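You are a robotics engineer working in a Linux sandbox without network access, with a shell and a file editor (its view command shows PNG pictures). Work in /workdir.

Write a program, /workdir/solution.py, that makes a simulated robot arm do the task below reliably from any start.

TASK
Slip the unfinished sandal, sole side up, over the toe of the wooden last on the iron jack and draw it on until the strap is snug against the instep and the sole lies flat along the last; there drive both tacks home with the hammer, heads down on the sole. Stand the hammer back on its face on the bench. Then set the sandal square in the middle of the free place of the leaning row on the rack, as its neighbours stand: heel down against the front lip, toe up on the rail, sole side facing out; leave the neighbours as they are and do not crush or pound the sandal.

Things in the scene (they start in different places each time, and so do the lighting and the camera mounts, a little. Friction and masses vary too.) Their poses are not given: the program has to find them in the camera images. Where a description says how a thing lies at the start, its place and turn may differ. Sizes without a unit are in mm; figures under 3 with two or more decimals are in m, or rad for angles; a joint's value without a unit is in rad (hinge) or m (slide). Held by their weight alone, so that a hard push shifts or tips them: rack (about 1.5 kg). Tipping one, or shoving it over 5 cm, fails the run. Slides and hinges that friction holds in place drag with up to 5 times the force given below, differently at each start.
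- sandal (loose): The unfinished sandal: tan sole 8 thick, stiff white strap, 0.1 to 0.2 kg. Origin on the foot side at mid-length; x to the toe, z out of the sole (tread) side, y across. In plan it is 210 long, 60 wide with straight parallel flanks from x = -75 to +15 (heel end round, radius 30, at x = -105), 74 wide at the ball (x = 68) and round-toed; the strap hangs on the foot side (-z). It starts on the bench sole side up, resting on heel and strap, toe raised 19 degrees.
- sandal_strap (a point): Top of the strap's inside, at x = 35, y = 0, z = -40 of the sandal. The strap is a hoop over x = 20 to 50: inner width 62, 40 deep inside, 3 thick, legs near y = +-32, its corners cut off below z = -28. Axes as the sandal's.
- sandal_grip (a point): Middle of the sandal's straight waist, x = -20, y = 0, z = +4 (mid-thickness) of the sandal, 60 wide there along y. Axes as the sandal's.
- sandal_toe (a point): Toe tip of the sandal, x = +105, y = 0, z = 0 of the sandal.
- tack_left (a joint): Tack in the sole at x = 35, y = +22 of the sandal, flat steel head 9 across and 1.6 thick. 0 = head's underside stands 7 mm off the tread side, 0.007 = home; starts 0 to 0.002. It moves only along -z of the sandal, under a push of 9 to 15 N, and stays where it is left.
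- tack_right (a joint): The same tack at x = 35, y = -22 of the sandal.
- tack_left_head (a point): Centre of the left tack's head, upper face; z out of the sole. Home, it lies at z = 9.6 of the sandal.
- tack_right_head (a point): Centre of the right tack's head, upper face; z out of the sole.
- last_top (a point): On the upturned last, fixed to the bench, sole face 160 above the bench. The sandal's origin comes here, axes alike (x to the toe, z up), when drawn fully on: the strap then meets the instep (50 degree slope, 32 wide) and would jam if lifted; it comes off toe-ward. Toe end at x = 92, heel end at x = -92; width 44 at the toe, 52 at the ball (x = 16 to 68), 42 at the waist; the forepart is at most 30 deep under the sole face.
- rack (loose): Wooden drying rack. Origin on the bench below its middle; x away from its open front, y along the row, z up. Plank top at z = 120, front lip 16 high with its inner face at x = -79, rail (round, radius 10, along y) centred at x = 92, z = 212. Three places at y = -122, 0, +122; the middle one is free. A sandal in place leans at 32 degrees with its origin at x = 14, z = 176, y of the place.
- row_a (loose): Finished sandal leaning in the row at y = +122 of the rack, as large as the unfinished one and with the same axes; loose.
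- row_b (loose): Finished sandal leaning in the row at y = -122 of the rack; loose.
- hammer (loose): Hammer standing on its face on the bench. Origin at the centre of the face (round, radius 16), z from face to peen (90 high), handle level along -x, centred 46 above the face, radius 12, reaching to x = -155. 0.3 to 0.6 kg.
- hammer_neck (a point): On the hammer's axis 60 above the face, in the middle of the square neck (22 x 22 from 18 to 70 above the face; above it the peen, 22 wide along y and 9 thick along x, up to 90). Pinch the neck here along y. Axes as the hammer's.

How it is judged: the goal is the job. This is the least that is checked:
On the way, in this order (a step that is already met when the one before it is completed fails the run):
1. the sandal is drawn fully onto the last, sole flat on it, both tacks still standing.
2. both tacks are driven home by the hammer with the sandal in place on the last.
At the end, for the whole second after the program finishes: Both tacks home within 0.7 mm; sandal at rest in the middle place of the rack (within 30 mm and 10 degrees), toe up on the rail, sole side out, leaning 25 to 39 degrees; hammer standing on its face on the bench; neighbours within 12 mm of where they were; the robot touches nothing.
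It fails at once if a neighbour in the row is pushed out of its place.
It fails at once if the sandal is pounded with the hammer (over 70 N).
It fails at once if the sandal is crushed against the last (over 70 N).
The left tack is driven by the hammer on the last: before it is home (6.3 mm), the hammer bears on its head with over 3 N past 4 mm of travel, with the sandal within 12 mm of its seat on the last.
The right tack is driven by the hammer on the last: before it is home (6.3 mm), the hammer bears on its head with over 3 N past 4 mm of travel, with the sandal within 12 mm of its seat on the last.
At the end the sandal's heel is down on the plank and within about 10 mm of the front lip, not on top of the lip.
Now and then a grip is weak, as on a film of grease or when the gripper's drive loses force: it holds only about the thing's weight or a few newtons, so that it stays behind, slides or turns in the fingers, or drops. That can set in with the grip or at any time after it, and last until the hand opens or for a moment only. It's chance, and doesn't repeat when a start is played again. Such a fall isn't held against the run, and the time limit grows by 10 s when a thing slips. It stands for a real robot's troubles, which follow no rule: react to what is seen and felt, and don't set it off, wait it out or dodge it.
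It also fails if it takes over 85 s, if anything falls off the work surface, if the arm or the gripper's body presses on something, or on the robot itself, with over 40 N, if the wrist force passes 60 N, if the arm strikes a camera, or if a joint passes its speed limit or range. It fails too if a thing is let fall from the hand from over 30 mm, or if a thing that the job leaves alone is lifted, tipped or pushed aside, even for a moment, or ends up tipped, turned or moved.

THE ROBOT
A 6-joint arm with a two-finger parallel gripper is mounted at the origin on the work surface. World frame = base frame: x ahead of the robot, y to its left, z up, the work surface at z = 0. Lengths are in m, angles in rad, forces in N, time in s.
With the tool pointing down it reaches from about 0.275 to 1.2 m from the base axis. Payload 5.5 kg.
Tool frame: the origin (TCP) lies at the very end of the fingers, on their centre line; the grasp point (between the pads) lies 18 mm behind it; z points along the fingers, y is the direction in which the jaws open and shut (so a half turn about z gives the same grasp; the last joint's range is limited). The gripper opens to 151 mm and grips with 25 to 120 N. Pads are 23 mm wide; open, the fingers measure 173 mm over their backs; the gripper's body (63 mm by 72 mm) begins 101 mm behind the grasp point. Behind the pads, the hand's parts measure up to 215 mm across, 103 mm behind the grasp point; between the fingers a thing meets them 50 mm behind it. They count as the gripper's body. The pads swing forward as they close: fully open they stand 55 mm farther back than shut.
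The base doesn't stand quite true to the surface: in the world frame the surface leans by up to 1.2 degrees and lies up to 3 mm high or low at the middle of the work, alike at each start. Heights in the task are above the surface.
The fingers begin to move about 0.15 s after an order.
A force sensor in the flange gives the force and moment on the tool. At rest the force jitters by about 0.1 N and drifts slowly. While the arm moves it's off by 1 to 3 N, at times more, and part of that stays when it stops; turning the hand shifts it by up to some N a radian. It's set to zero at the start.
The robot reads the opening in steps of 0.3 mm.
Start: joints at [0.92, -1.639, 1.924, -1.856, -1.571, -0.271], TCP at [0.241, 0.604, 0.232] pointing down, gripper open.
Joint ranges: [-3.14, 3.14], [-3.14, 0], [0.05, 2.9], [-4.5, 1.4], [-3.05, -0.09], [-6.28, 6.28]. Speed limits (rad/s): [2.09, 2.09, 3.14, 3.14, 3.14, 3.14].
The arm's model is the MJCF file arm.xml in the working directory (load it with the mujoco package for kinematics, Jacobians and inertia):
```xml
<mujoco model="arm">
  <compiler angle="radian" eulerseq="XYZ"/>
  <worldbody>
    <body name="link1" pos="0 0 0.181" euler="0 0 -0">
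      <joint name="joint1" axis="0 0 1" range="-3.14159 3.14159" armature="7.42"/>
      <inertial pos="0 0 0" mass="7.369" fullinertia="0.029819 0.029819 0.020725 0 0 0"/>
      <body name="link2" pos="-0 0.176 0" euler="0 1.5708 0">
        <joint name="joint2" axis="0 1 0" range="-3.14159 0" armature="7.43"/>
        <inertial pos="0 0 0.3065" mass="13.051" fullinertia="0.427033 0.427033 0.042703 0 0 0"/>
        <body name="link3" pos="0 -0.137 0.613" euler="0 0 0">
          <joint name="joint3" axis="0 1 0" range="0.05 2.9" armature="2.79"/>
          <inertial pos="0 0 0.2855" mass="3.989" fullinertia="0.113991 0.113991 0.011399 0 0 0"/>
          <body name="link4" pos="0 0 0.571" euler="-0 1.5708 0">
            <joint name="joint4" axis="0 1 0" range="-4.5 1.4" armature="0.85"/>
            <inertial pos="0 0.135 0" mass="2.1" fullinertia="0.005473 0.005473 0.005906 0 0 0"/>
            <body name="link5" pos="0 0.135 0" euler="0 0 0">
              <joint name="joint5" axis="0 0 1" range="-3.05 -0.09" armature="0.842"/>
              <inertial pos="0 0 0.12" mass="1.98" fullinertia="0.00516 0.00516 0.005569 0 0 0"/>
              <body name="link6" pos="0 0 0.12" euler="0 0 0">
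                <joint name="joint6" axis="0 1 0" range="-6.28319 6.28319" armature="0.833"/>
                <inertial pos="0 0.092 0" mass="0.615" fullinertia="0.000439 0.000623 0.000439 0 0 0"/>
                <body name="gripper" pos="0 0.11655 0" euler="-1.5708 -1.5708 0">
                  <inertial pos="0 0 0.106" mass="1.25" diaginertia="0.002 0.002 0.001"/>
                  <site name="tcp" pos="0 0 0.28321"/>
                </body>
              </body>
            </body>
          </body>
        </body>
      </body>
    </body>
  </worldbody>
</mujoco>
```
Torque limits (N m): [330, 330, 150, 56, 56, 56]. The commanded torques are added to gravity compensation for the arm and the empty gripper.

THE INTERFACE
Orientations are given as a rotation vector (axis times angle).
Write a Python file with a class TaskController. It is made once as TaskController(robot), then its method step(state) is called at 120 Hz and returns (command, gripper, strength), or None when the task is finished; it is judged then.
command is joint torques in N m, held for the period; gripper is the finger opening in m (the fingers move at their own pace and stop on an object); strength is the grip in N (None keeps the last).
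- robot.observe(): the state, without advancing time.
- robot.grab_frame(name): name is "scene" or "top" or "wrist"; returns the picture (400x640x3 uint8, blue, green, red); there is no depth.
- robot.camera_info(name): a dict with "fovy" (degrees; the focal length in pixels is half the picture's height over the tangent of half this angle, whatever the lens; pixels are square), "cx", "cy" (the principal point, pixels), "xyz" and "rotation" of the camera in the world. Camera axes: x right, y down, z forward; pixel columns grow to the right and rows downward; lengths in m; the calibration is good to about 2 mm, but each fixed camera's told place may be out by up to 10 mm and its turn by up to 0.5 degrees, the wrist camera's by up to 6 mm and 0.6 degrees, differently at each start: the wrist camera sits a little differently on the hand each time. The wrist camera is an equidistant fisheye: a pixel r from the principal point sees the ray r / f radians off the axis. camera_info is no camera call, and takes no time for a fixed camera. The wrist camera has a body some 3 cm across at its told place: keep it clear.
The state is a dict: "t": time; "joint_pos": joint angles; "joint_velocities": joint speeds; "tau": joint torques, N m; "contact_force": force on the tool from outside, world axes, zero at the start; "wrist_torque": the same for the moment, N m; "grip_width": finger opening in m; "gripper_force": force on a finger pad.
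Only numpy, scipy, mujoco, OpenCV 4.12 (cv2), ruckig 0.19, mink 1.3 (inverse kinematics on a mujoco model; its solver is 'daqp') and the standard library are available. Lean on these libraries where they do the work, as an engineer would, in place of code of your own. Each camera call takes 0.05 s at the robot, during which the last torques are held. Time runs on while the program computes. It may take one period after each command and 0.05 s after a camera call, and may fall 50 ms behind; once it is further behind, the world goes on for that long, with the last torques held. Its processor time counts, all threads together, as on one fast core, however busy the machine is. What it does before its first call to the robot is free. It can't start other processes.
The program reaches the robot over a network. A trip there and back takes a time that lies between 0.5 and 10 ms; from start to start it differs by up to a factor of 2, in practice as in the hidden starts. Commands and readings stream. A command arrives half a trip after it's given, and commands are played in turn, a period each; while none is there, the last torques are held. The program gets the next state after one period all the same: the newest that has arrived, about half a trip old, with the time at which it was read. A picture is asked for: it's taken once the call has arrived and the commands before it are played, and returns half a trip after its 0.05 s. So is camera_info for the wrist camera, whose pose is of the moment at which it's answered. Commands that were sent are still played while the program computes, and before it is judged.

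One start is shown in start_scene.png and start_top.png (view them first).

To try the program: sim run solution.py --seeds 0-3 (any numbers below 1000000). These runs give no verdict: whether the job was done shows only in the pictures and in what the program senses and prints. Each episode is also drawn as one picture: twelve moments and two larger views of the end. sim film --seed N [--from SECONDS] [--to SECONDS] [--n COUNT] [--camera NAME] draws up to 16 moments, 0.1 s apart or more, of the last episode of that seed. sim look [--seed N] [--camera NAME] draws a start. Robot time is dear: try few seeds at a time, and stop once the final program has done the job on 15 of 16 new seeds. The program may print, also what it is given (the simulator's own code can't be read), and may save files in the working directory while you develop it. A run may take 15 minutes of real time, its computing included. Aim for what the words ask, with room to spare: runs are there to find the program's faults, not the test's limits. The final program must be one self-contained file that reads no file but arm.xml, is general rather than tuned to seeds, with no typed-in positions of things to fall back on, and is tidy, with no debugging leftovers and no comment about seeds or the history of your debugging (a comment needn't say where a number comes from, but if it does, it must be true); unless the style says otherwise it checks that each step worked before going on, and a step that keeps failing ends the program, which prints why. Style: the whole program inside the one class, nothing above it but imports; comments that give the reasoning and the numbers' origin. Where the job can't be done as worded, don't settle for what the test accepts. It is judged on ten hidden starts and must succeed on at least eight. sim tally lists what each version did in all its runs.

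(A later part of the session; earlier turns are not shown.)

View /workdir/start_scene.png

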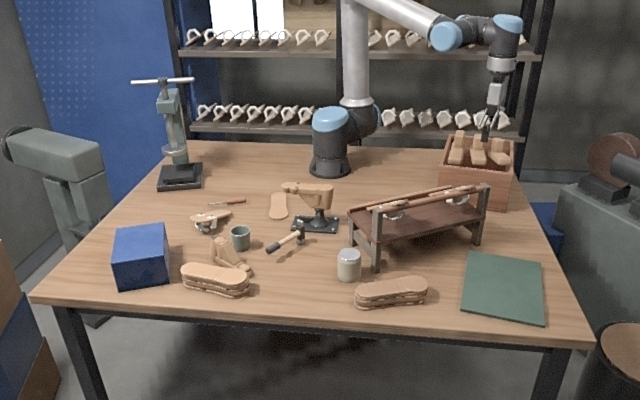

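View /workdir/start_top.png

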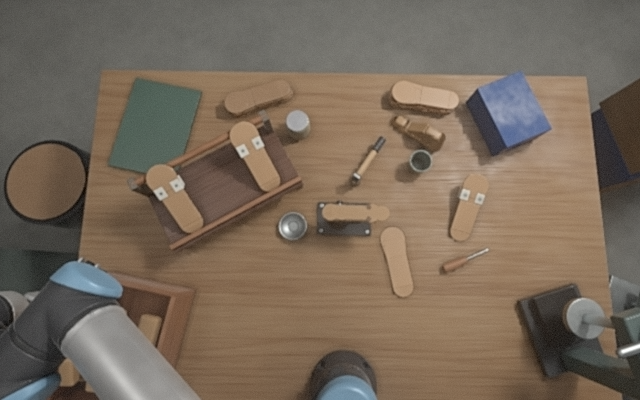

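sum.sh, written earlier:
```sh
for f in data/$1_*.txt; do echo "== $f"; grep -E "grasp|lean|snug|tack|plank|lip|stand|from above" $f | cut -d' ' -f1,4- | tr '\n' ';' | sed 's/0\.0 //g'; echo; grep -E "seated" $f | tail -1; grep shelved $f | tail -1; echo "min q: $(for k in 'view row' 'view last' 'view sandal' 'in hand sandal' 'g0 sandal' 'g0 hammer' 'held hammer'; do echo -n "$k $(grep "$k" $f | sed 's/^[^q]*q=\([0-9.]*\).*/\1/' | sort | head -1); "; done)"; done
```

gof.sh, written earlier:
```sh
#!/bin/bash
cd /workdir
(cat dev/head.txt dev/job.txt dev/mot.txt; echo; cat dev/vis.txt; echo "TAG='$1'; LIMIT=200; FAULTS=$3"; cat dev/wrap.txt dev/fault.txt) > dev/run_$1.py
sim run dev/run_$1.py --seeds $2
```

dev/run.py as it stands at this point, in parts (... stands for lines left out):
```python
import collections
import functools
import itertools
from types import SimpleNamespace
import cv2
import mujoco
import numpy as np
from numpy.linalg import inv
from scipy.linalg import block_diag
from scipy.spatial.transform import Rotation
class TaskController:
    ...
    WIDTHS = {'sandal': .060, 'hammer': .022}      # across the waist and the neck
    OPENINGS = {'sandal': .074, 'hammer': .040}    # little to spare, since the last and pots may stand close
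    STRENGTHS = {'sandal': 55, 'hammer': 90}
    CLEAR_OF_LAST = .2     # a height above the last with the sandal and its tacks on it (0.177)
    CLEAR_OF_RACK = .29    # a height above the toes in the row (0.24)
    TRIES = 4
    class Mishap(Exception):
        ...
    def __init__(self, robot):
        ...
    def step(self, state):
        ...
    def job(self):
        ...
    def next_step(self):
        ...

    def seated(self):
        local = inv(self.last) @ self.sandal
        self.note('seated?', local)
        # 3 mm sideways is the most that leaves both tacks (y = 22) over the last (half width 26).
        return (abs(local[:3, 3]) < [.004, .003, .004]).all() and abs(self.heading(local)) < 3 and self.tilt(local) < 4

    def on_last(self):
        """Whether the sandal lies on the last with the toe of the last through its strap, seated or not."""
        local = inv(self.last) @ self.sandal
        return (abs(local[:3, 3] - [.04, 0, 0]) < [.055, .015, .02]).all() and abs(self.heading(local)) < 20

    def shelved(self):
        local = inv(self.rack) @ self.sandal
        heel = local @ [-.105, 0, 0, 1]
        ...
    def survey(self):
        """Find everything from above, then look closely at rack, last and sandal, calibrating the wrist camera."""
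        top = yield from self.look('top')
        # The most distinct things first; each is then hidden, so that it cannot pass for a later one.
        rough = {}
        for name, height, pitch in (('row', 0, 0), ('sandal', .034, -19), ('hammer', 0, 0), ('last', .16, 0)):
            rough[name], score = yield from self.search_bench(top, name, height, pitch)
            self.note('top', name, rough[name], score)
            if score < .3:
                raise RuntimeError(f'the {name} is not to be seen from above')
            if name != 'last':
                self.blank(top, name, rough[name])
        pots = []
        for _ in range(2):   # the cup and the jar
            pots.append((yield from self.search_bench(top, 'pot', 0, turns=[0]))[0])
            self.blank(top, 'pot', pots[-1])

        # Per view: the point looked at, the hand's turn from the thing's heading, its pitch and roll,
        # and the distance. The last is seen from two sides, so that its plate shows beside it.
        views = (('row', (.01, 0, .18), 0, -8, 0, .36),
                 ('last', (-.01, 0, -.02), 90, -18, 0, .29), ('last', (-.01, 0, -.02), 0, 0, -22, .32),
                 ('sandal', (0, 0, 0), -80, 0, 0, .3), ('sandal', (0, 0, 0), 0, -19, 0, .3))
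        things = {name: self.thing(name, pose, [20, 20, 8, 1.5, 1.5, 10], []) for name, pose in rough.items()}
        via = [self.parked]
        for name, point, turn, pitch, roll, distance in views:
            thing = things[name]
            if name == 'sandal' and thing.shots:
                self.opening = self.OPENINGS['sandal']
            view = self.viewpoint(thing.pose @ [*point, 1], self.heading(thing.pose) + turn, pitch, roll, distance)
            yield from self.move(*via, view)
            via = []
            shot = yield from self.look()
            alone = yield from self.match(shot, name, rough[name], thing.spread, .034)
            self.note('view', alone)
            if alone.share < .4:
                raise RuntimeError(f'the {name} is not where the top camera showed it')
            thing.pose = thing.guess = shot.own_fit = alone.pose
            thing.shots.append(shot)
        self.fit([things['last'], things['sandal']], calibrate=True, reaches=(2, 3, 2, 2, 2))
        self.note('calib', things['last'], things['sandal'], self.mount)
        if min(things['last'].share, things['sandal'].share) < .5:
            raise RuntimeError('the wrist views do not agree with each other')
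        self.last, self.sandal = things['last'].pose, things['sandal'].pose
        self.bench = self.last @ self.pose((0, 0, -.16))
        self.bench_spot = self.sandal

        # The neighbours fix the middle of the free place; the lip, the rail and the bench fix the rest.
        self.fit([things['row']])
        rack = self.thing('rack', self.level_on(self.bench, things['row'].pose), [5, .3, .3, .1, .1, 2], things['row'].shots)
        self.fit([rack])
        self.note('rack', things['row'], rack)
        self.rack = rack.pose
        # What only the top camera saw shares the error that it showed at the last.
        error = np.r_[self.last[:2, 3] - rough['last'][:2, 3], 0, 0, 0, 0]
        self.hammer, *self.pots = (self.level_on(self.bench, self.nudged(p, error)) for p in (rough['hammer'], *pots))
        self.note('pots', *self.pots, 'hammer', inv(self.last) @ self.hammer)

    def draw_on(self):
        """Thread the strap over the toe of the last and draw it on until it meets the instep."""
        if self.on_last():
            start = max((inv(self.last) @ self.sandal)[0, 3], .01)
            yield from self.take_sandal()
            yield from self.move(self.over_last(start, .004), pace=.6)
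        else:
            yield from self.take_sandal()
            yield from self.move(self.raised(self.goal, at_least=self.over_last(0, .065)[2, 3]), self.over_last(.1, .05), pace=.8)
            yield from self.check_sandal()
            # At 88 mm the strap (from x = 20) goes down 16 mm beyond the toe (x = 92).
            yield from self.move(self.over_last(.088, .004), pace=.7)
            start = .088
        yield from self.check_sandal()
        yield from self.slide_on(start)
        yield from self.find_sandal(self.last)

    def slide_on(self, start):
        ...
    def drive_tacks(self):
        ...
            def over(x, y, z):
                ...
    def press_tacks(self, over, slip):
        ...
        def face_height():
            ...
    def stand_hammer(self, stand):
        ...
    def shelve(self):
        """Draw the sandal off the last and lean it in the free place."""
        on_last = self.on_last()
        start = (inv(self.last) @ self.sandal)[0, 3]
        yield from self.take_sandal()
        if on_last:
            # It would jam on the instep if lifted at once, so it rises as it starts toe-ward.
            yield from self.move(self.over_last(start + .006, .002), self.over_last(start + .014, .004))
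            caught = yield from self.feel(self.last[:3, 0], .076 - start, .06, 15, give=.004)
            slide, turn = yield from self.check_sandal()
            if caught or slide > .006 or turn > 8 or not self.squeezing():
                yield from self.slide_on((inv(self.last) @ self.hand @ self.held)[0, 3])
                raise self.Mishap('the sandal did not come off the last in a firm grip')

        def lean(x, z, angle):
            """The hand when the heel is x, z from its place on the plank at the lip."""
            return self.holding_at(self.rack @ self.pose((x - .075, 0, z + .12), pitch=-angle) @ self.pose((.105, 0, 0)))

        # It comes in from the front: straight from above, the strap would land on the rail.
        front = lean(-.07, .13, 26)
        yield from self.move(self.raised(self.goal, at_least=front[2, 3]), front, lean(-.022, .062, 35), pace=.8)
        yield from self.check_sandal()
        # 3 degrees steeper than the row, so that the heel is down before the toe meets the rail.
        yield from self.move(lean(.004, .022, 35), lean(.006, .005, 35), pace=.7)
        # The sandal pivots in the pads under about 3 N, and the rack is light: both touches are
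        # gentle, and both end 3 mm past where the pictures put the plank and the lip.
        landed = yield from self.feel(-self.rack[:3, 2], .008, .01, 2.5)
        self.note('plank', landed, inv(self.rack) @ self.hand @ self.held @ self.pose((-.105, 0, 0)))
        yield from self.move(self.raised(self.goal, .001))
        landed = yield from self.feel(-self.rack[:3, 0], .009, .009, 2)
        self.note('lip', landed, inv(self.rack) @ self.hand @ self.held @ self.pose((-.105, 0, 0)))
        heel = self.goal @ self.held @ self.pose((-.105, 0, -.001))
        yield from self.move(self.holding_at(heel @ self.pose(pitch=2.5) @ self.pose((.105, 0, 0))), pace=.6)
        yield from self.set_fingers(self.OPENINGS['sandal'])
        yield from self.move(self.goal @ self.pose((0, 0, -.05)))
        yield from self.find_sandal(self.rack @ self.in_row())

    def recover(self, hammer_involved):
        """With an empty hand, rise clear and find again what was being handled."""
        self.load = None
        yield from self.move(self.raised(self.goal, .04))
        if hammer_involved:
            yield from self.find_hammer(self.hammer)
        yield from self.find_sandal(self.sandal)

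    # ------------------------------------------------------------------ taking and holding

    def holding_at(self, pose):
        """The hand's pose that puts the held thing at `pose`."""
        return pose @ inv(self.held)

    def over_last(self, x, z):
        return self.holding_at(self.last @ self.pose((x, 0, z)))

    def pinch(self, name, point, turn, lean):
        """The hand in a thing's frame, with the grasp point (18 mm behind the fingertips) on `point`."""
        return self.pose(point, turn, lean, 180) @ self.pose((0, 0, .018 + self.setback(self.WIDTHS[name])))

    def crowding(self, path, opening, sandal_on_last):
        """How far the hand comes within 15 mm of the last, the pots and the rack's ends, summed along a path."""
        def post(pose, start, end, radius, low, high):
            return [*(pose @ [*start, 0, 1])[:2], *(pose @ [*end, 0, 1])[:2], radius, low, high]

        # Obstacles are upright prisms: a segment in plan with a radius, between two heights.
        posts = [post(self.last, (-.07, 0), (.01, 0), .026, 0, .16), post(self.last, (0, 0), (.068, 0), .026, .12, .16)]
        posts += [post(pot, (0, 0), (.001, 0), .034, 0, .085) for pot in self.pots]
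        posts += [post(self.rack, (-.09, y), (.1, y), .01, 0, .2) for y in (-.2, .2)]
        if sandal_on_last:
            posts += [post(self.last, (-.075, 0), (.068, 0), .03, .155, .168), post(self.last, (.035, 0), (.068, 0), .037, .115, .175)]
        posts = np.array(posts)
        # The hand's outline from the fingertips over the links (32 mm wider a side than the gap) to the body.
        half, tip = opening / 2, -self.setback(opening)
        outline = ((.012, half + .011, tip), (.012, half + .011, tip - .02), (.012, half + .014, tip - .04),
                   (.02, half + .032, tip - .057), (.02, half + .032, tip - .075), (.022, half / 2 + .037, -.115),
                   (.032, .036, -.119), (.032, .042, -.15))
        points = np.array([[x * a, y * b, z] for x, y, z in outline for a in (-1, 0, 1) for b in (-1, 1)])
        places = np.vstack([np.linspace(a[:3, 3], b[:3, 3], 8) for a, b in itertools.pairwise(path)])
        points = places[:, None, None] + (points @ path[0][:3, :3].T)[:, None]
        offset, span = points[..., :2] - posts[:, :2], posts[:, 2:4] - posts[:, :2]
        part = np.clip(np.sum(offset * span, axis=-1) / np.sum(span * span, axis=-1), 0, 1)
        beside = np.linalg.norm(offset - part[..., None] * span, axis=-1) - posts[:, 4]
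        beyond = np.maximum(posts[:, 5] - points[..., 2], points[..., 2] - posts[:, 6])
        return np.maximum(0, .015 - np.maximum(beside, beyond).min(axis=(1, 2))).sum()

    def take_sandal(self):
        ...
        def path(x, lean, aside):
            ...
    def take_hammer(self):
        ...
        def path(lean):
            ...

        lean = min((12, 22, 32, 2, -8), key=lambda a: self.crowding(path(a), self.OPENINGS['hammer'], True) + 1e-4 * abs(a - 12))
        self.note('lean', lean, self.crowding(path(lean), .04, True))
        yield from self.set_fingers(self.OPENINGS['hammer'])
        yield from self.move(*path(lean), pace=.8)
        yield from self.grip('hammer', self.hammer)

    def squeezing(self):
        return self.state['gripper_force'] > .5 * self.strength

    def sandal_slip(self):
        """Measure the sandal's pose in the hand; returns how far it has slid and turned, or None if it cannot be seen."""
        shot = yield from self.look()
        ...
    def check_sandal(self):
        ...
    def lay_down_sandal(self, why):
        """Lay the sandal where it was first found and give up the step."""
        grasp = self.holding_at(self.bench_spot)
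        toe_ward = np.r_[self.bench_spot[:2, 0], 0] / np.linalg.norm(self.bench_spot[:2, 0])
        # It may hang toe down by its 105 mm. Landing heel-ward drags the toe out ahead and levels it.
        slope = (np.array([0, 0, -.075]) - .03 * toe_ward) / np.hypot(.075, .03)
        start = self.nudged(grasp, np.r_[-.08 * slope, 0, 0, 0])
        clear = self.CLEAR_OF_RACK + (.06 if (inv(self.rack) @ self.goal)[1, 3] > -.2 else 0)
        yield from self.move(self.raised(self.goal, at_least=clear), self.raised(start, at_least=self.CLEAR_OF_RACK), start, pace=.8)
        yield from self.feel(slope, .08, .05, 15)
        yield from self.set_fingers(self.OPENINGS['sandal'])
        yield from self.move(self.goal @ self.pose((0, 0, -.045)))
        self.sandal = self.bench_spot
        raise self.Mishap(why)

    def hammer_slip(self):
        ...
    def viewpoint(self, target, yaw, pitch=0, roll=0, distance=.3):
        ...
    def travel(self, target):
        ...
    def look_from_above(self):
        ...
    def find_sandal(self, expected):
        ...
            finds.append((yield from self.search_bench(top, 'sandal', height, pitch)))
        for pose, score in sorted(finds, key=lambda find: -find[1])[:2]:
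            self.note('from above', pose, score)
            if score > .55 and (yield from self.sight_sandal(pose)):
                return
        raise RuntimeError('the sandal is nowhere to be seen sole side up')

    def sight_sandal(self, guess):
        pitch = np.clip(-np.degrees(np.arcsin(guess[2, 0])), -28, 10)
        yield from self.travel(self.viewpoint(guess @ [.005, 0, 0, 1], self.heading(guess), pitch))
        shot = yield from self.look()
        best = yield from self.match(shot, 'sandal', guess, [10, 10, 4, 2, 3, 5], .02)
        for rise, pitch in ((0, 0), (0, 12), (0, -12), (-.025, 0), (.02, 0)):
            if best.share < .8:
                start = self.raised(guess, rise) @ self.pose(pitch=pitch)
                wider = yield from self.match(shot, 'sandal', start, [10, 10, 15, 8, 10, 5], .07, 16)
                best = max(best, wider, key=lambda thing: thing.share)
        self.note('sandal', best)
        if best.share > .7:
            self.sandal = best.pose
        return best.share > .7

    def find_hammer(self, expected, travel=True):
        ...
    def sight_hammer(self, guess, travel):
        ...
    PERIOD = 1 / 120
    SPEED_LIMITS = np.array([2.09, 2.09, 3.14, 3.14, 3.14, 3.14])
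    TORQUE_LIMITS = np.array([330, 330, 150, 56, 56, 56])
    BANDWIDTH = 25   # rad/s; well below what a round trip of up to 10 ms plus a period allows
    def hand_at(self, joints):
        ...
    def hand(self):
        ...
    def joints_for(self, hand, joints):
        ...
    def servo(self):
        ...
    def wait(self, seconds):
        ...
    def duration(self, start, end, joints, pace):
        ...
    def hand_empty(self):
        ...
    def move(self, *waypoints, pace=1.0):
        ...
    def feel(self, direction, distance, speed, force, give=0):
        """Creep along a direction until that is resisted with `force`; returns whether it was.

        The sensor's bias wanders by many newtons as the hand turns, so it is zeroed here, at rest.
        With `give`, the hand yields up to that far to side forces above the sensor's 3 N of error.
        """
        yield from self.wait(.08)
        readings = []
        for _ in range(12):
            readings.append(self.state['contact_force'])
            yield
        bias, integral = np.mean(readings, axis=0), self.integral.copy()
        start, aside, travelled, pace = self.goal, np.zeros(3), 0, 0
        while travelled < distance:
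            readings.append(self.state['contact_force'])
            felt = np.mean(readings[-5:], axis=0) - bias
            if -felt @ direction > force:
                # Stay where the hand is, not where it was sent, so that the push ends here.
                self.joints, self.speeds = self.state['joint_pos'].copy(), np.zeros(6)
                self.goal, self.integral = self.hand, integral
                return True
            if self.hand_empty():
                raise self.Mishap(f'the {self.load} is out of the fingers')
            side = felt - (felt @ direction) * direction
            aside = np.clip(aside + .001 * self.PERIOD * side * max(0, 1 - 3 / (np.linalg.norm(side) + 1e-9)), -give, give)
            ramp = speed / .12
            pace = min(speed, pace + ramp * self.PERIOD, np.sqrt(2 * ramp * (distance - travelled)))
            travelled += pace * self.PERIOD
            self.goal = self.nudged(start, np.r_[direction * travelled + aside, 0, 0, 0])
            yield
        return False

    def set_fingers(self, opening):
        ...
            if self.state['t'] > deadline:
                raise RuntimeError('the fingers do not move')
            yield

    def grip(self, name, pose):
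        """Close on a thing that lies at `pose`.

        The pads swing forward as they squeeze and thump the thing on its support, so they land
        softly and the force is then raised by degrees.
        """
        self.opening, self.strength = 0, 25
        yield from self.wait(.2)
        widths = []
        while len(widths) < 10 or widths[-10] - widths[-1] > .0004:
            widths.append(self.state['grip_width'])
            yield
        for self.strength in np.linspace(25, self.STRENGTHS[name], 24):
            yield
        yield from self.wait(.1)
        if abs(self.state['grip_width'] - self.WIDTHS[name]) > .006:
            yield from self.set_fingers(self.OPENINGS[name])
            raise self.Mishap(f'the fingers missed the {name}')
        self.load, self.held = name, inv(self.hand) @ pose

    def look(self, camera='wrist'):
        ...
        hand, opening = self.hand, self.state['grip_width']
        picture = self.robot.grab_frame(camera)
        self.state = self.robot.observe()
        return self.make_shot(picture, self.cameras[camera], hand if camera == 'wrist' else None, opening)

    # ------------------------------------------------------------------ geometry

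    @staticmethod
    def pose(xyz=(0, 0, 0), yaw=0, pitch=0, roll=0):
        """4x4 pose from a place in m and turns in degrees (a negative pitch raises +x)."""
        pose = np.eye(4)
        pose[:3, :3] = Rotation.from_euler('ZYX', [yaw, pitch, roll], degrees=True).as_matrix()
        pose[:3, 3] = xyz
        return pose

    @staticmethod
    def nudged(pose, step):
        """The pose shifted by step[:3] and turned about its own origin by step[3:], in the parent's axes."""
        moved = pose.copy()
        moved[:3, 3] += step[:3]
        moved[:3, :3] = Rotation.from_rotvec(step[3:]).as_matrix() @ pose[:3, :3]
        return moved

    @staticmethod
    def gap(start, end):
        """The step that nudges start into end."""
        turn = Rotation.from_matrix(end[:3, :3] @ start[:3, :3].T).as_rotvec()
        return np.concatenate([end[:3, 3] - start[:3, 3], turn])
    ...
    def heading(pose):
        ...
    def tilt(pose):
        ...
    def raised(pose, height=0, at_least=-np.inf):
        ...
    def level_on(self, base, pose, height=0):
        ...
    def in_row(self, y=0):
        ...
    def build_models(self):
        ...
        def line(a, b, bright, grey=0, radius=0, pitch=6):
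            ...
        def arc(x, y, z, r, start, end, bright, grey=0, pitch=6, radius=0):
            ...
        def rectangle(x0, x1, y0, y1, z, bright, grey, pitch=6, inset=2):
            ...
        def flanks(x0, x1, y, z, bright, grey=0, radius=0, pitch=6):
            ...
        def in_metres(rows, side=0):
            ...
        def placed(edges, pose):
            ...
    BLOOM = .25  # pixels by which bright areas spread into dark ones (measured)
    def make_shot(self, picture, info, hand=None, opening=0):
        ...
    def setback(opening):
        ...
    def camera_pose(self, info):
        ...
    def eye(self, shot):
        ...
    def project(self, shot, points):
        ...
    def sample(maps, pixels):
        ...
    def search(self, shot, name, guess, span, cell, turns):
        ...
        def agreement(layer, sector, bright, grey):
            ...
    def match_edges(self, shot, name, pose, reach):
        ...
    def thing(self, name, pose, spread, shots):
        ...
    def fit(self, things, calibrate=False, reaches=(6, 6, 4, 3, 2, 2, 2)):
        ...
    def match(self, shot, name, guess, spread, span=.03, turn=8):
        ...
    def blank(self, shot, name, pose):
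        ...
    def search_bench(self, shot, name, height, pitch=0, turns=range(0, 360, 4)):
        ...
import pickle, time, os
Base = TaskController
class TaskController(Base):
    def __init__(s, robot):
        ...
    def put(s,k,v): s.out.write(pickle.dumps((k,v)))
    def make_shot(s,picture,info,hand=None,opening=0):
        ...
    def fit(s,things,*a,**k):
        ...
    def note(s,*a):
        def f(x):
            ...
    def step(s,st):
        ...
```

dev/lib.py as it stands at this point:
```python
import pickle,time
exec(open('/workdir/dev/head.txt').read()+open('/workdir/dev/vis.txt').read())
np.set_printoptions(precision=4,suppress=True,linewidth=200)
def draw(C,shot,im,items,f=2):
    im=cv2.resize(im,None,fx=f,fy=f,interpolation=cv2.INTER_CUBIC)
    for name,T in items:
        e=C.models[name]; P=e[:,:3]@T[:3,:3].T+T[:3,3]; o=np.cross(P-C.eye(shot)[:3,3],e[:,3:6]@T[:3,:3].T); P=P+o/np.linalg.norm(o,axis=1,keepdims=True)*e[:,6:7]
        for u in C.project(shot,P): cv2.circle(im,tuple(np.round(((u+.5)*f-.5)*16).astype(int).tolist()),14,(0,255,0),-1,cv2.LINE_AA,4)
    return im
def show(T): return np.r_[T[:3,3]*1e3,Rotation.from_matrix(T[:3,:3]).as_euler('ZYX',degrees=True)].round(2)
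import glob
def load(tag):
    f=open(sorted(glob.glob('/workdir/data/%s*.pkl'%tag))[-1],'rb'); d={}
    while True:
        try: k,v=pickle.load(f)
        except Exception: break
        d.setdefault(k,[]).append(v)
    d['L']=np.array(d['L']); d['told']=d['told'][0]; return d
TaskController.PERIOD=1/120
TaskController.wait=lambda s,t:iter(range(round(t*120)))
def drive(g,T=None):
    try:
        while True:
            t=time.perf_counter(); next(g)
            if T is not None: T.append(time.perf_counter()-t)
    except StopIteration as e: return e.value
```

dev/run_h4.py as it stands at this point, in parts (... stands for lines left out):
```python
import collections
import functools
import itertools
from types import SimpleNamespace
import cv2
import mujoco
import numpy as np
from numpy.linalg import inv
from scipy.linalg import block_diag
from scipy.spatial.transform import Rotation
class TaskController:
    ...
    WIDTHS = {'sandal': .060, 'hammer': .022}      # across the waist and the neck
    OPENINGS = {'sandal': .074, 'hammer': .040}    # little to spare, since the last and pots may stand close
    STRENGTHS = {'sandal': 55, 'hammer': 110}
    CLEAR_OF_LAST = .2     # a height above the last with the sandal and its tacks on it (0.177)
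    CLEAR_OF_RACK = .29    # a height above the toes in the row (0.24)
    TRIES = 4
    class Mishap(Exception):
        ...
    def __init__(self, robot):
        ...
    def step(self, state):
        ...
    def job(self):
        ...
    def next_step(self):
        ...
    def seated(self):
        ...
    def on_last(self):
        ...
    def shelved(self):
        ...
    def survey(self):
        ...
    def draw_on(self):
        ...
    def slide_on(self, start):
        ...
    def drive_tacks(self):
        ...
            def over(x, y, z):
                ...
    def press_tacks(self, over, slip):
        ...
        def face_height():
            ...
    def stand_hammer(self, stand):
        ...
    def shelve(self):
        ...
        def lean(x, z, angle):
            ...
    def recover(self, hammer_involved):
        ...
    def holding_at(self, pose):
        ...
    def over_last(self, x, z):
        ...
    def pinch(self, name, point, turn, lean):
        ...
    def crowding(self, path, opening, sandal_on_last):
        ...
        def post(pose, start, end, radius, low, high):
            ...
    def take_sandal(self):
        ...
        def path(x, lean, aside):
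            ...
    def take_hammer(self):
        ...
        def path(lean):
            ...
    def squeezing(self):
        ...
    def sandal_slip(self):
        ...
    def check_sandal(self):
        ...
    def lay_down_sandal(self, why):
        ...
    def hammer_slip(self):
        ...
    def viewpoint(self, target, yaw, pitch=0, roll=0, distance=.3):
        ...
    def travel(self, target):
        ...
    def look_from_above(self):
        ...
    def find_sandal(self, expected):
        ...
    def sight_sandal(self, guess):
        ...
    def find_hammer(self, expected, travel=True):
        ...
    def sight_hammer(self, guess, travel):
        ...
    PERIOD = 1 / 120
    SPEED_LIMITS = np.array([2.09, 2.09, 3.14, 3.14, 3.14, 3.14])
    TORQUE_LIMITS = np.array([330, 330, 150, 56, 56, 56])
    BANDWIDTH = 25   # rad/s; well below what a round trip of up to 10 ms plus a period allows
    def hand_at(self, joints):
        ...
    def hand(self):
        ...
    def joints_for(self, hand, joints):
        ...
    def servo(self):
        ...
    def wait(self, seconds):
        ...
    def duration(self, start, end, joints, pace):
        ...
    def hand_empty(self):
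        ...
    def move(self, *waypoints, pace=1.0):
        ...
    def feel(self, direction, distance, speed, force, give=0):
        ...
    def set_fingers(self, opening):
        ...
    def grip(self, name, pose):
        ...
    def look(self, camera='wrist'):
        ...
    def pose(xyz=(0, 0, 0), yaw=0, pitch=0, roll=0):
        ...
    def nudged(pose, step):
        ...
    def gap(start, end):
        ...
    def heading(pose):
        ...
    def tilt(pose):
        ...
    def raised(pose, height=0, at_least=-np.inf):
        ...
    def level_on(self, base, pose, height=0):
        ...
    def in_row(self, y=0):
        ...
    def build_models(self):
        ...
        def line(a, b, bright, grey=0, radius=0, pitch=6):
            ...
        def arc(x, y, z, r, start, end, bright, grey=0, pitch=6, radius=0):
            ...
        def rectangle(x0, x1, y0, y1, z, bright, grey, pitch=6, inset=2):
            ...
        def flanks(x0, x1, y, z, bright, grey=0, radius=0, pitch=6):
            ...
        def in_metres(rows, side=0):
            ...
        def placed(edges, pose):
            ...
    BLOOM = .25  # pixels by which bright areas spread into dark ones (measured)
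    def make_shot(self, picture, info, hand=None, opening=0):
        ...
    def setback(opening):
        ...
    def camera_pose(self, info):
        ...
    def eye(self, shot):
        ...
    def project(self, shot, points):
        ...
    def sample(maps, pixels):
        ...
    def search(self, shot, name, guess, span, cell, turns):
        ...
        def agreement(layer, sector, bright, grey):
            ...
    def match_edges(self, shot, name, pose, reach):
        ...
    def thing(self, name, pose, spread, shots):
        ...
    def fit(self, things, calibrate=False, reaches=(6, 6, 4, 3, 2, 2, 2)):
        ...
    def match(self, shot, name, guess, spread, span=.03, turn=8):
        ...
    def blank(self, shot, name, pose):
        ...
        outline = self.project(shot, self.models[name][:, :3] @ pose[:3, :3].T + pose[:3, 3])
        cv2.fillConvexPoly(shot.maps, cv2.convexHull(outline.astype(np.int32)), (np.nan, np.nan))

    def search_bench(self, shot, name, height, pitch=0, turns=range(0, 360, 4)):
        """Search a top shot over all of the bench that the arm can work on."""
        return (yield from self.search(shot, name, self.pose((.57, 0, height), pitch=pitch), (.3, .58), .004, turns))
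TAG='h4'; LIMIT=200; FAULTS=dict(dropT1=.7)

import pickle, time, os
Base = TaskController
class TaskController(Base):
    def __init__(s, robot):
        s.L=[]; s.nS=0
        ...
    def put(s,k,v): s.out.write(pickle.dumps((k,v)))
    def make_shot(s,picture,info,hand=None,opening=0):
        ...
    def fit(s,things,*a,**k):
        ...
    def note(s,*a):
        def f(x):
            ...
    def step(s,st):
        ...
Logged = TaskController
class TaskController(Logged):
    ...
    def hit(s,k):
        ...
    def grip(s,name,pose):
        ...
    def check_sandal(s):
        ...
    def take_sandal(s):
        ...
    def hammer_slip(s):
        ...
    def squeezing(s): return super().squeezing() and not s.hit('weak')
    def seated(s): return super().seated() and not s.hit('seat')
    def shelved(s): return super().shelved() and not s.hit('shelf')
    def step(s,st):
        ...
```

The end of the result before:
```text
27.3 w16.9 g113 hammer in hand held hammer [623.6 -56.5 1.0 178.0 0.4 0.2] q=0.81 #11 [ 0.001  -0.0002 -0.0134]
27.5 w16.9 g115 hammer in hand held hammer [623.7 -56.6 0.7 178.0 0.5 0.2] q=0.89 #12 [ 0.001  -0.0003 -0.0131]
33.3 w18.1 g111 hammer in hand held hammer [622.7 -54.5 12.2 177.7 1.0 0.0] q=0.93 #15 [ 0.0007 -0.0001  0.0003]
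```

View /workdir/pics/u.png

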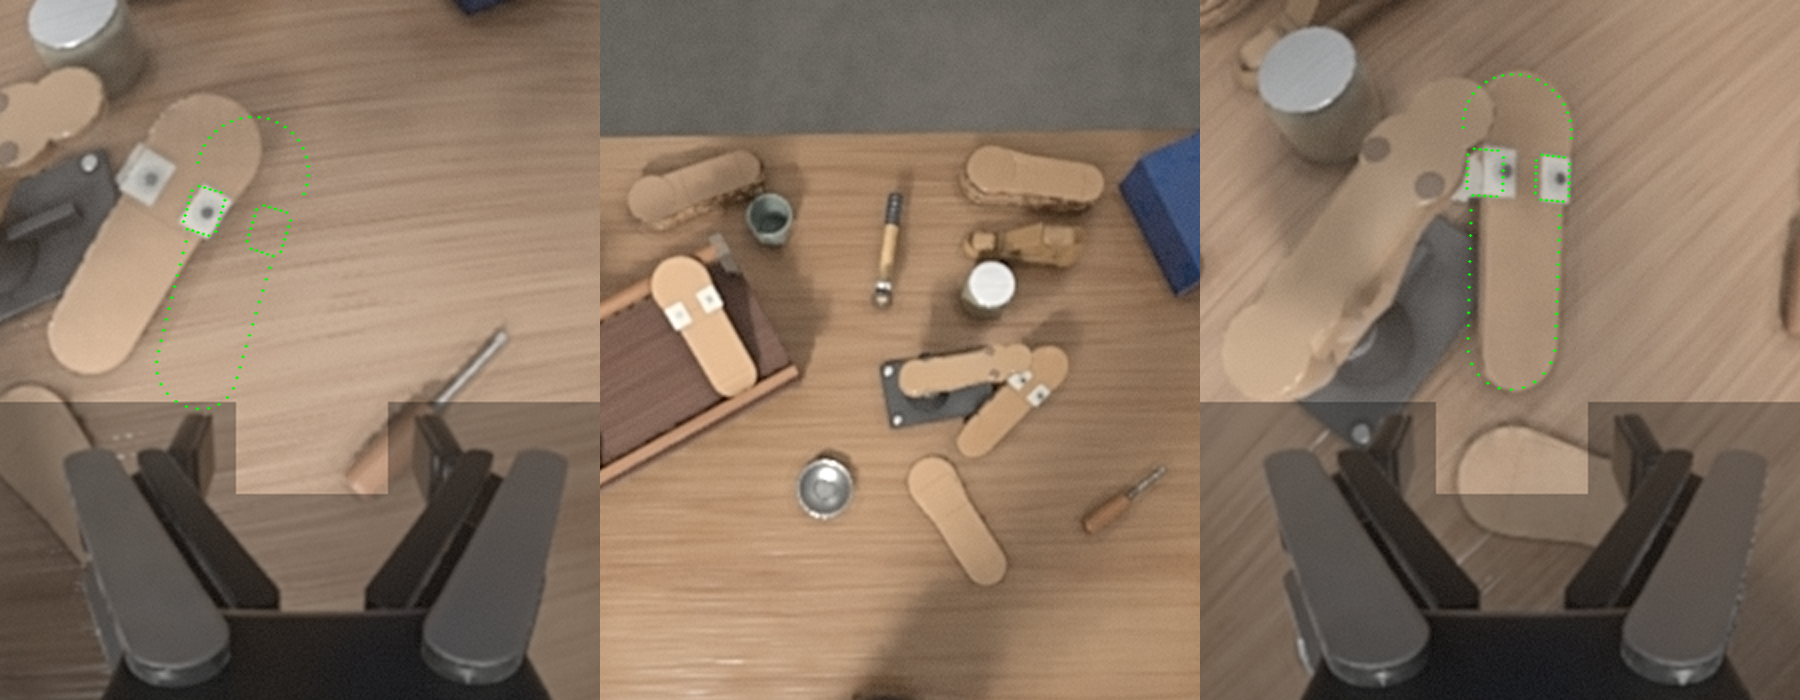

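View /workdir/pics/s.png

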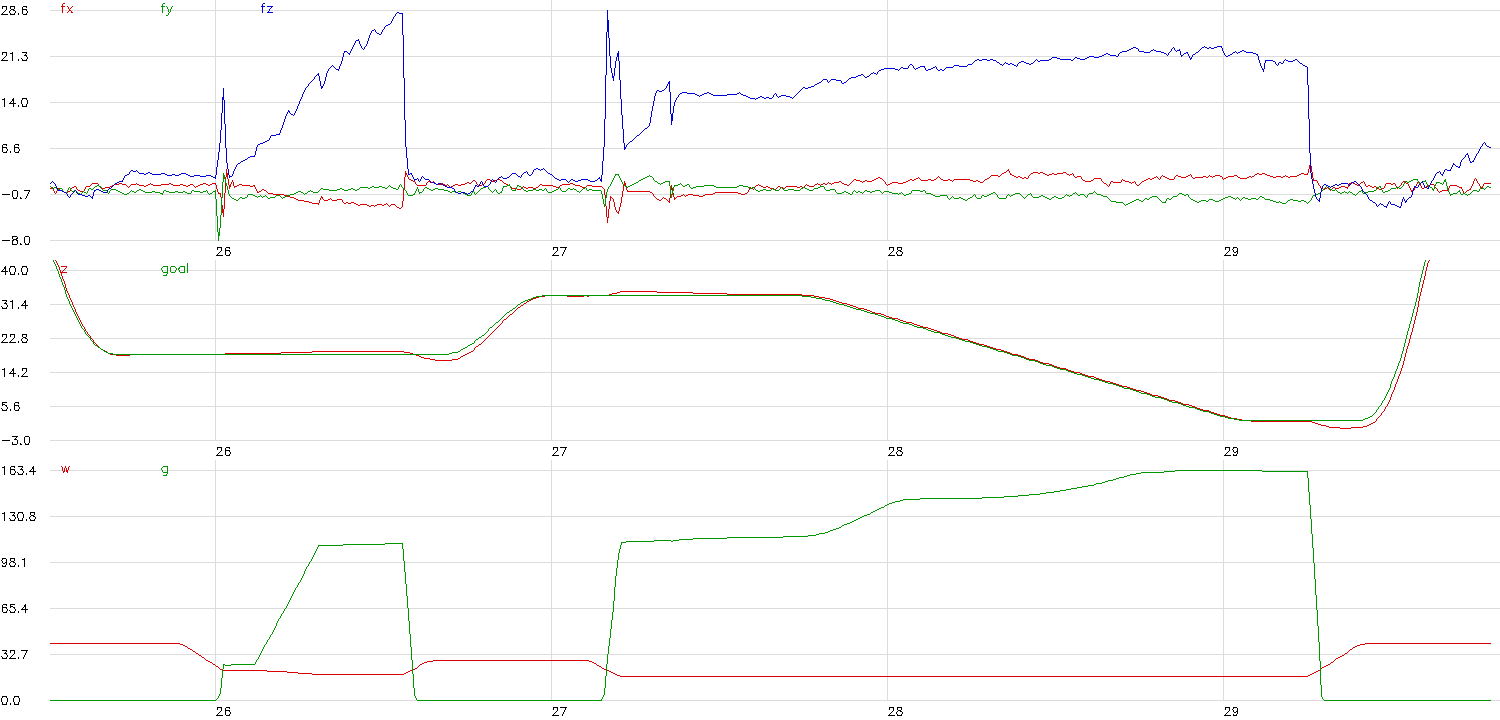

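```bash
cd /workdir; python3 - <<'E'
s=open('dev/job.txt').read()
a=s.index("    def recover(self"); b=s.index("    # ------------------------------------------------------------------ taking and holding")
s=s[:a]+'''    def recover(self, hammer_involved):
        """With an empty hand, rise clear and find again what was being handled."""
        if self.load:   # it was lost from the hand: it should lie below where the hand stopped
            lost = self.hand @ self.held
            if self.load == 'hammer':
                self.hammer = lost
            elif self.on_last(self.level_on(self.last, lost)) and lost[2, 3] > .15:
                self.sandal = self.level_on(self.last, lost)
            elif np.linalg.norm(lost[:2, 3] - self.sandal[:2, 3]) > .02:
                self.sandal = self.level_on(self.bench, lost, .034) @ self.pose(pitch=-19)
        self.load = None
        yield from self.move(self.raised(self.goal, .04))
        if hammer_involved:
            yield from self.find_hammer(self.hammer)
        yield from self.find_sandal(self.sandal)

'''+s[b:]
s=s.replace('''    def on_last(self):
        """Whether the sandal lies on the last with the toe of the last through its strap, seated or not."""
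        local = inv(self.last) @ self.sandal''','''    def on_last(self, sandal):
        """Whether the sandal lies along the last, drawn on or not."""
        local = inv(self.last) @ sandal''').replace("self.on_last()","self.on_last(self.sandal)")
a=s.index("    def crowding(self"); b=s.index("    def squeezing(self")
s=s[:a]+'''    def hand_outline(self, opening):
        """Points on the hand, from the fingertips over the links (32 mm a side wider than the gap) to the body."""
        half, tip = opening / 2, -self.setback(opening)
        outline = ((.012, half + .011, tip), (.012, half + .011, tip - .02), (.012, half + .014, tip - .04),
                   (.02, half + .032, tip - .057), (.02, half + .032, tip - .075), (.022, half / 2 + .037, -.115),
                   (.032, .036, -.119), (.032, .042, -.15))
        return np.array([[x * a, y * b, z] for x, y, z in outline for a in (-1, 0, 1) for b in (-1, 1)])

    def obstacles(self, sandal_on_last):
        """Upright prisms round the last, the pots and the rack's ends: a segment in plan, a radius and two heights."""
        prisms = [(self.last, (-.07, 0), (.01, 0), .026, 0, .16), (self.last, (0, 0), (.068, 0), .026, .12, .16)]
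        prisms += [(pot, (0, 0), (.001, 0), .034, 0, .085) for pot in self.pots]
        prisms += [(self.rack, (-.09, y), (.1, y), .01, 0, .2) for y in (-.2, .2)]
        if sandal_on_last:
            prisms += [(self.last, (-.075, 0), (.068, 0), .03, .155, .168), (self.last, (.035, 0), (.068, 0), .037, .115, .175)]
        return np.array([[*(pose @ [*a, 0, 1])[:2], *(pose @ [*b, 0, 1])[:2], *rest] for pose, a, b, *rest in prisms])

    def roomiest(self, options, points, obstacles):
        """Of (cost, path) options, the path on which `points` (hand frame) keep best 15 mm from the obstacles."""
        def clearances(path, points):
            places = np.vstack([np.linspace(a[:3, 3], b[:3, 3], 6) for a, b in itertools.pairwise(path)])
            swept = places[:, None, None] + (points @ path[0][:3, :3].T)[:, None]
            offset, span = swept[..., :2] - obstacles[:, :2], obstacles[:, 2:4] - obstacles[:, :2]
            part = np.clip(np.sum(offset * span, axis=-1) / np.sum(span * span, axis=-1), 0, 1)
            beside = np.linalg.norm(offset - part[..., None] * span, axis=-1) - obstacles[:, 4]
            beyond = np.maximum(obstacles[:, 5] - swept[..., 2], swept[..., 2] - obstacles[:, 6])
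            return np.maximum(beside, beyond).min(axis=(1, 2))

        best = np.inf
        for cost, path in sorted(options, key=lambda option: option[0]):
            if cost >= best:
                break
            room = clearances(path, points(path[-1]))
            cost += np.maximum(0, .015 - room).sum()
            if cost < best:
                best, chosen, least = cost, path, room.min()
            yield
        self.note('room', best, least, inv(self.sandal) @ chosen[-1], inv(self.hammer) @ chosen[-1])
        if least < -.008:
            raise RuntimeError('there is no room for the hand to grip')
        return chosen

    def take_sandal(self):
        """Grip the sandal's waist; unless it is on the last, lift it clear and make sure that it came along."""
        hand, normal = self.hand_outline(self.OPENINGS['sandal']), self.sandal[:3, 2]

        def path(x, lean, aside):
            grasp = self.sandal @ self.pinch('sandal', (x, 0, .004), 0, lean)
            # Where the sole is low over the bench, the fingers reach less far past it.
            tips = (inv(self.bench) @ grasp)[2] @ np.c_[hand[:6], np.ones(6)].T
            grasp = self.shifted(grasp, normal * np.clip(.01 - tips.min(), 0, .011))
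            near = self.shifted(grasp, .045 * normal)
            beside = self.shifted(near, aside * np.cross([0, 0, 1], self.sandal[:3, 0]))
            return self.raised(beside, at_least=self.CLEAR_OF_LAST - .02), beside, near, grasp

        def hand_and_sandal(grasp):
            held = inv(grasp) @ self.sandal
            return np.vstack([hand, self.models['sandal'][::4, :3] @ held[:3, :3].T + held[:3, 3]])

        # As near the centre of mass (x = 8) as the strap allows, and square on, unless something is in the way.
        on_last = self.on_last(self.sandal)
        way = path(-.004, 0, 0)
        if not on_last:
            options = [(-.2 * x + 1e-4 * abs(lean) + .02 * abs(aside), path(x, lean, aside)) for x, lean, aside
                       in itertools.product((-.004, -.025, -.045), (0, 12, -15, 24), (0, .03, -.03, .07, -.07))]
            way = yield from self.roomiest(options, hand_and_sandal, self.obstacles(False))
        above, beside, near, grasp = way
        yield from self.set_fingers(self.OPENINGS['sandal'])
        yield from self.move(*way, pace=.85)
        yield from self.grip('sandal', self.sandal)
        if on_last:
            return
        # 22 mm up and a little toe-ward also clears the rack's lip (16 high).
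        yield from self.move(self.shifted(grasp, [*.003 * self.sandal[:2, 0], .022]), pace=.7)
        slip = yield from self.sandal_slip()
        if slip is None or slip[0] > .006 or slip[1] > 8 or not self.squeezing():
            yield from self.feel(np.array([0, 0, -1]), .022, .03, 12)
            yield from self.set_fingers(self.OPENINGS['sandal'])
            yield from self.move(near, beside, above)
            raise self.Mishap('the sandal slipped as it was lifted')
        yield from self.move(near, beside, above, pace=.8)

    def take_hammer(self):
        """Pinch the neck high enough to keep the pads off the handle, the hand leaning over the handle."""
        grasps = {lean: self.hammer @ self.pinch('hammer', (.001, 0, .064), 180, lean) for lean in (12, 22, 2, 32, -8)}
        options = [(1e-4 * abs(lean - 12), (self.raised(grasp, .09), self.raised(grasp, .045), grasp)) for lean, grasp in grasps.items()]
        hand = self.hand_outline(self.OPENINGS['hammer'])
        above, _, grasp = yield from self.roomiest(options, lambda _: hand, self.obstacles(True))
        yield from self.set_fingers(self.OPENINGS['hammer'])
        yield from self.move(above, grasp, pace=.8)
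        yield from self.grip('hammer', self.hammer)

'''+s[b:]
s=s.replace("start = self.nudged(grasp, np.r_[-.08 * slope, 0, 0, 0])","start = self.shifted(grasp, -.08 * slope)")
s=s.replace("error = np.r_[self.last[:2, 3] - rough['last'][:2, 3], 0, 0, 0, 0]","error = self.last[:3, 3] - rough['last'][:3, 3]").replace("self.nudged(p, error)","self.shifted(p, error)")
a=s.index("        for rise, pitch in (("); b=s.index("        self.note('sandal', best)")
s=s[:a]+'''        # After a slip or a fall it may lie further off, tipped, or rolled onto a corner of its strap.
        for rise, pitch, roll, span in ((0, 0, 0, .1), (0, 0, 28, .03), (0, 0, -28, .03), (0, 14, 0, .03), (0, -14, 0, .03), (.02, 0, 0, .03)):
            if best.share < .85:
                centre = guess if span > .05 or best.share < .45 else centre
                start = self.raised(centre, rise) @ self.pose(pitch=pitch, roll=roll)
                other = yield from self.match(shot, 'sandal', start, [10, 10, 15, 10, 10, 5], span, 36 if span > .05 else 8)
                if span > .05:
                    centre = other.guess
                best = max(best, other, key=lambda thing: thing.share)
'''+s[b:]
# simpler form of the same
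a=s.index("        # After a slip or a fall it may lie"); b=s.index("        self.note('sandal', best)")
s=s[:a]+'''        if best.share < .85:
            # After a slip or a fall it may lie further off, and tipped, or rolled onto a corner of its strap.
            rough, _ = yield from self.search(shot, 'sandal', guess, (.12, .12), .004, range(-48, 49, 4))
            for pitch, roll in ((0, 0), (0, 28), (0, -28), (14, 0), (-14, 0)):
                other = yield from self.match(shot, 'sandal', rough @ self.pose(pitch=pitch, roll=roll), [10, 10, 15, 10, 10, 5], .016)
                best = max(best, other, key=lambda thing: thing.share)
            if best.share > .45 and again:   # a look from squarely above it settles the matter
                return (yield from self.sight_sandal(best.pose, again=False))
'''+s[b:]
s=s.replace("def sight_sandal(self, guess):","def sight_sandal(self, guess, again=True):")
open('dev/job.txt','w').write(s)
s=open('dev/vis.txt').read()
s=s.replace('''    @staticmethod
    def raised(''','''    @staticmethod
    def shifted(pose, shift):
        pose = pose.copy()
        pose[:3, 3] += shift
        return pose

    @staticmethod
    def raised(''')
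open('dev/vis.txt','w').write(s)
s=open('dev/mot.txt').read()
s=s.replace("self.goal = self.nudged(start, np.r_[direction * travelled + aside, 0, 0, 0])","self.goal = self.shifted(start, direction * travelled + aside)")
s=s.replace('''        The pads swing forward as they squeeze and thump the thing on its support, so they land
        softly and the force is then raised by degrees.''','''        The pads swing forward as they squeeze and would thump the thing on its support, so they land
        softly, and the force is then raised by degrees while the hand backs off by their 0.6 mm of swing.''')
s=s.replace('''        for self.strength in np.linspace(25, self.STRENGTHS[name], 24):
            yield
''','''        self.held = inv(self.hand) @ pose
        start = self.goal
        for part in np.linspace(0, 1, 24):
            self.strength = 25 + part * (self.STRENGTHS[name] - 25)
            self.goal = self.shifted(start, -.0006 * part * start[:3, 2])
            yield
''').replace("        self.held = inv(self.hand) @ pose\n        start","        start")
open('dev/mot.txt','w').write(s)
E
sed -i 's/grasp|lean/room/' dev/sum.sh
dev/gof.sh i1 103 "dict(dropT1=.7)"; dev/gof.sh i2 104 "dict(dropS1=.1)"; dev/gof.sh i3 105 "dict(dropT2=3.9)"; dev/gof.sh i4 100 "dict(dropH1=.45)"; for t in i1 i2 i3 i4; do echo == $t; grep -A22 FAULT data/${t}_*.txt | cut -c1-150; done
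```

```text
seed 103: ran (61.73 s)
  peaks (forces smoothed over 0.04 s; joint_speed as a share of its limit): {'wrist_N': 18.37, 'joint_speed': 0.7}
  printed:
    tag i1_15761
    16.6 s, draw_on: the sandal is out of the fingers; looking again.
    Done at 60.4 s.
seed 103 drawn, picture: /workdir/pics/film_32_103.png
1 run
seed 104: stopped at 18.68 s: the force at the wrist passed 60 N (18.68 s)
  peaks (forces smoothed over 0.04 s; joint_speed as a share of its limit): {'wrist_N': 61.22, 'joint_speed': 0.69}
  printed:
    tag i2_47133
seed 104 drawn, picture: /workdir/pics/film_33_104.png
1 run
seed 105: ran (63.42 s)
  peaks (forces smoothed over 0.04 s; joint_speed as a share of its limit): {'wrist_N': 19.4, 'joint_speed': 0.69}
  printed:
    tag i3_00992
    46.2 s, shelve: the sandal is out of the fingers; looking again.
    Stopped at 62.1 s: the sandal is nowhere to be seen sole side up.
seed 105 drawn, picture: /workdir/pics/film_34_105.png
1 run
seed 100: ran (65.69 s)
  peaks (forces smoothed over 0.04 s; joint_speed as a share of its limit): {'wrist_N': 7.82, 'joint_speed': 0.7}
  printed:
    tag i4_91713
    28.3 s, drive_tacks: the hammer is out of the fingers; looking again.
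    42.5 s, drive_tacks: the fingers missed the hammer; looking again.
    51.4 s, drive_tacks: the fingers missed the hammer; looking again.
    60.3 s, drive_tacks: the fingers missed the hammer; looking again.
    Stopped at 64.4 s: drive_tacks did not work in 4 tries.
seed 100 drawn, picture: /workdir/pics/film_35_100.png
1 run
== i1
14.9 w58.2 g58 FAULT dropT
19.3 w74.0 g0 sandal sandal [508.8 -202.0 30.6 -45.6 -14.7 36.2] q=0.94 #8
19.3 w74.0 g0 seated? [75.5 -47.0 -124.0 35.3 -13.8 35.2]
19.6 w74.0 g0 room 0.009733 0.009246 [2.2 0.0 -8.0 0.0 -15.0 180.0] [132.4 209.7 30.2 133.1 -25.9 -141.6]
23.1 w57.6 g58 in hand sandal [511.1 -204.7 53.5 -45.8 -15.9 36.3] q=1.00 #9 [1.2 0.5 1.5 0.6 -1.1 -0.0]
26.8 w57.6 g59 in hand sandal [554.8 -218.9 204.8 -80.8 0.9 0.7] q=0.97 #10 [-0.1 -0.2 -0.9 -0.2 1.0 -0.7]
27.5 w57.6 g59 in hand sandal [554.2 -207.1 159.3 -80.6 -0.7 1.1] q=1.00 #11 [0.1 -0.0 -0.4 0.0 -0.6 -0.3]
31.3 w57.6 g60 snug True [-0.0 0.2 -0.8 -0.0 -0.2 0.0]
32.7 w74.0 g0 sandal sandal [539.7 -120.1 155.1 -80.5 1.2 1.4] q=0.93 #12
32.7 w74.0 g0 seated? [-0.1 -0.2 -0.4 0.1 1.3 0.1]
34.1 w40.1 g0 hammer hammer [680.5 -12.6 -1.3 171.7 1.3 -0.3] q=0.95 #13 hammer [671.3 -11.2 2.8 171.8 -11.8 -0.3] q=0.54 #13
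34.1 w40.1 g0 room 0 0.07195 [-82.0 148.0 -116.3 72.0 11.7 178.7] [4.9 -0.0 45.7 180.0 12.0 180.0]
36.2 w18.1 g111 hammer in hand held hammer [679.7 -13.7 13.8 172.4 1.2 -0.6] q=0.89 #14 [0.0003 0.0001 0.0002]
37.9 w18.1 g111 hammer in hand held hammer [537.8 -113.6 206.2 171.1 1.4 -0.0] q=0.93 #15 [ 0.0003 -0.0004  0.0007]
38.9 w18.1 g113 sole 0.008137
40.9 w18.1 g115 tack True 0.001111
42.8 w18.1 g115 tack True 0.001243
43.3 w18.1 g112 hammer in hand held hammer [526.0 -156.9 190.3 171.2 1.4 -0.0] q=0.89 #16 [ 0.0003 -0.0004  0.0009]
45.2 w18.1 g112 hammer in hand held hammer [680.1 -13.9 49.8 172.3 1.3 -0.5] q=0.92 #17 [0.0002 0.0001 0.0006]
46.3 w18.1 g113 stand True [-0.4 0.0 -0.3 0.0 0.0 0.0]
47.4 w40.1 g0 hammer hammer [681.0 -12.4 -1.7 171.6 1.3 -0.3] q=0.85 #18 hammer [676.8 -11.7 3.4 171.5 -11.5 -0.3] q=0.79 #18
49.0 w74.0 g0 sandal sandal [539.7 -120.0 155.2 -80.6 1.4 1.3] q=0.88 #19
49.0 w74.0 g0 shelved? [-202.1 -400.3 159.8 -109.3 1.5 -0.1] [-0.1674 -0.3012  0.1625  1.    ]
== i2
17.5 w58.2 g59 FAULT dropS
18.5 w39.5 g56 in hand sandal [443.2 -206.4 152.8 -104.6 -8.9 2.4] q=0.39 #8 [22.6 -5.4 -5.7 0.4 -9.3 1.2]
== i3
41.4 w58.2 g58 FAULT dropT
43.7 w58.2 g58 in hand sandal [510.8 -114.0 159.5 -89.0 -0.5 1.1] q=1.00 #17 [0.1 -0.4 -0.8 0.3 -0.5 -0.1]
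50.3 w74.0 g0 sandal sandal [684.5 386.1 14.2 -66.5 -16.1 45.6] q=0.57 #19
53.4 w74.0 g0 from above [414.0 236.0 34.0 -140.0 -19.0 0.0] 0.6833
58.9 w74.0 g0 sandal sandal [402.3 230.4 28.0 -142.0 -17.8 -5.5] q=0.56 #22
58.9 w74.0 g0 from above [402.0 212.0 176.0 -140.0 -32.0 0.0] 0.6275
62.1 w74.0 g0 sandal sandal [468.3 185.6 176.9 -54.6 -20.8 36.1] q=0.46 #24
== i4
26.9 w18.1 g111 FAULT dropH
29.4 w40.1 g0 hammer hammer [511.6 -100.2 -4.3 164.3 1.2 -0.1] q=0.36 #12 hammer [489.1 -103.5 -0.1 165.3 -11.8 -0.3] q=0.38 #12
35.0 w40.1 g0 hammer hammer [705.0 -32.9 -1.3 -170.6 1.0 0.2] q=0.67 #14 hammer [696.4 -35.0 3.8 -169.8 -11.7 0.2] q=0.74 #14
37.6 w74.0 g0 sandal sandal [495.1 -98.2 155.5 -107.7 0.9 1.4] q=0.99 #15
37.6 w74.0 g0 seated? [0.2 -0.0 0.3 0.4 0.5 0.2]
40.2 w40.1 g0 hammer hammer [705.8 -31.9 -0.5 -170.9 1.2 0.2] q=0.59 #16 hammer [697.3 -33.9 3.4 -170.2 -11.9 0.1] q=0.74 #16
40.2 w40.1 g0 room 0 0.06773 [-123.2 174.5 -112.5 117.5 25.5 179.7] [4.9 0.0 45.7 180.0 12.0 180.0]
44.0 w40.1 g0 hammer hammer [705.1 -32.2 -0.8 -170.7 1.1 0.2] q=0.57 #17 hammer [696.7 -34.0 3.9 -170.2 -11.7 0.2] q=0.72 #17
46.5 w74.0 g0 sandal sandal [495.1 -98.2 155.5 -107.7 0.9 1.4] q=0.99 #18
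46.5 w74.0 g0 seated? [0.2 -0.0 0.3 0.4 0.6 0.3]
49.1 w40.1 g0 hammer hammer [704.5 -32.3 -0.5 -170.8 1.2 0.2] q=0.61 #19 hammer [696.8 -34.1 3.5 -170.2 -11.8 0.2] q=0.72 #19
49.1 w40.1 g0 room 0 0.06729 [-123.0 173.8 -112.6 117.4 25.5 179.6] [4.9 0.0 45.7 180.0 12.0 180.0]
52.9 w40.1 g0 hammer hammer [704.5 -32.3 -0.3 -170.7 1.2 0.2] q=0.59 #20 hammer [696.8 -34.0 3.5 -170.2 -11.8 0.2] q=0.72 #20
55.5 w74.0 g0 sandal sandal [495.2 -98.1 155.6 -107.7 0.8 1.4] q=0.99 #21
55.5 w74.0 g0 seated? [0.1 -0.0 0.4 0.4 0.4 0.3]
58.1 w40.1 g0 hammer hammer [704.5 -32.3 -0.6 -170.7 1.2 0.2] q=0.61 #22 hammer [696.7 -33.9 3.6 -170.3 -11.8 0.2] q=0.74 #22
58.1 w40.1 g0 room 0 0.06727 [-123.2 173.7 -112.4 117.3 25.4 179.7] [4.9 0.0 45.7 180.0 12.0 180.0]
61.9 w40.1 g0 hammer hammer [704.7 -32.2 -0.5 -170.8 1.2 0.2] q=0.61 #23 hammer [696.8 -33.8 3.6 -170.3 -11.8 0.2] q=0.69 #23
64.4 w74.0 g0 sandal sandal [495.2 -98.2 155.6 -107.7 0.9 1.5] q=0.99 #24
64.4 w74.0 g0 seated? [0.2 0.0 0.4 0.4 0.6 0.3]
```

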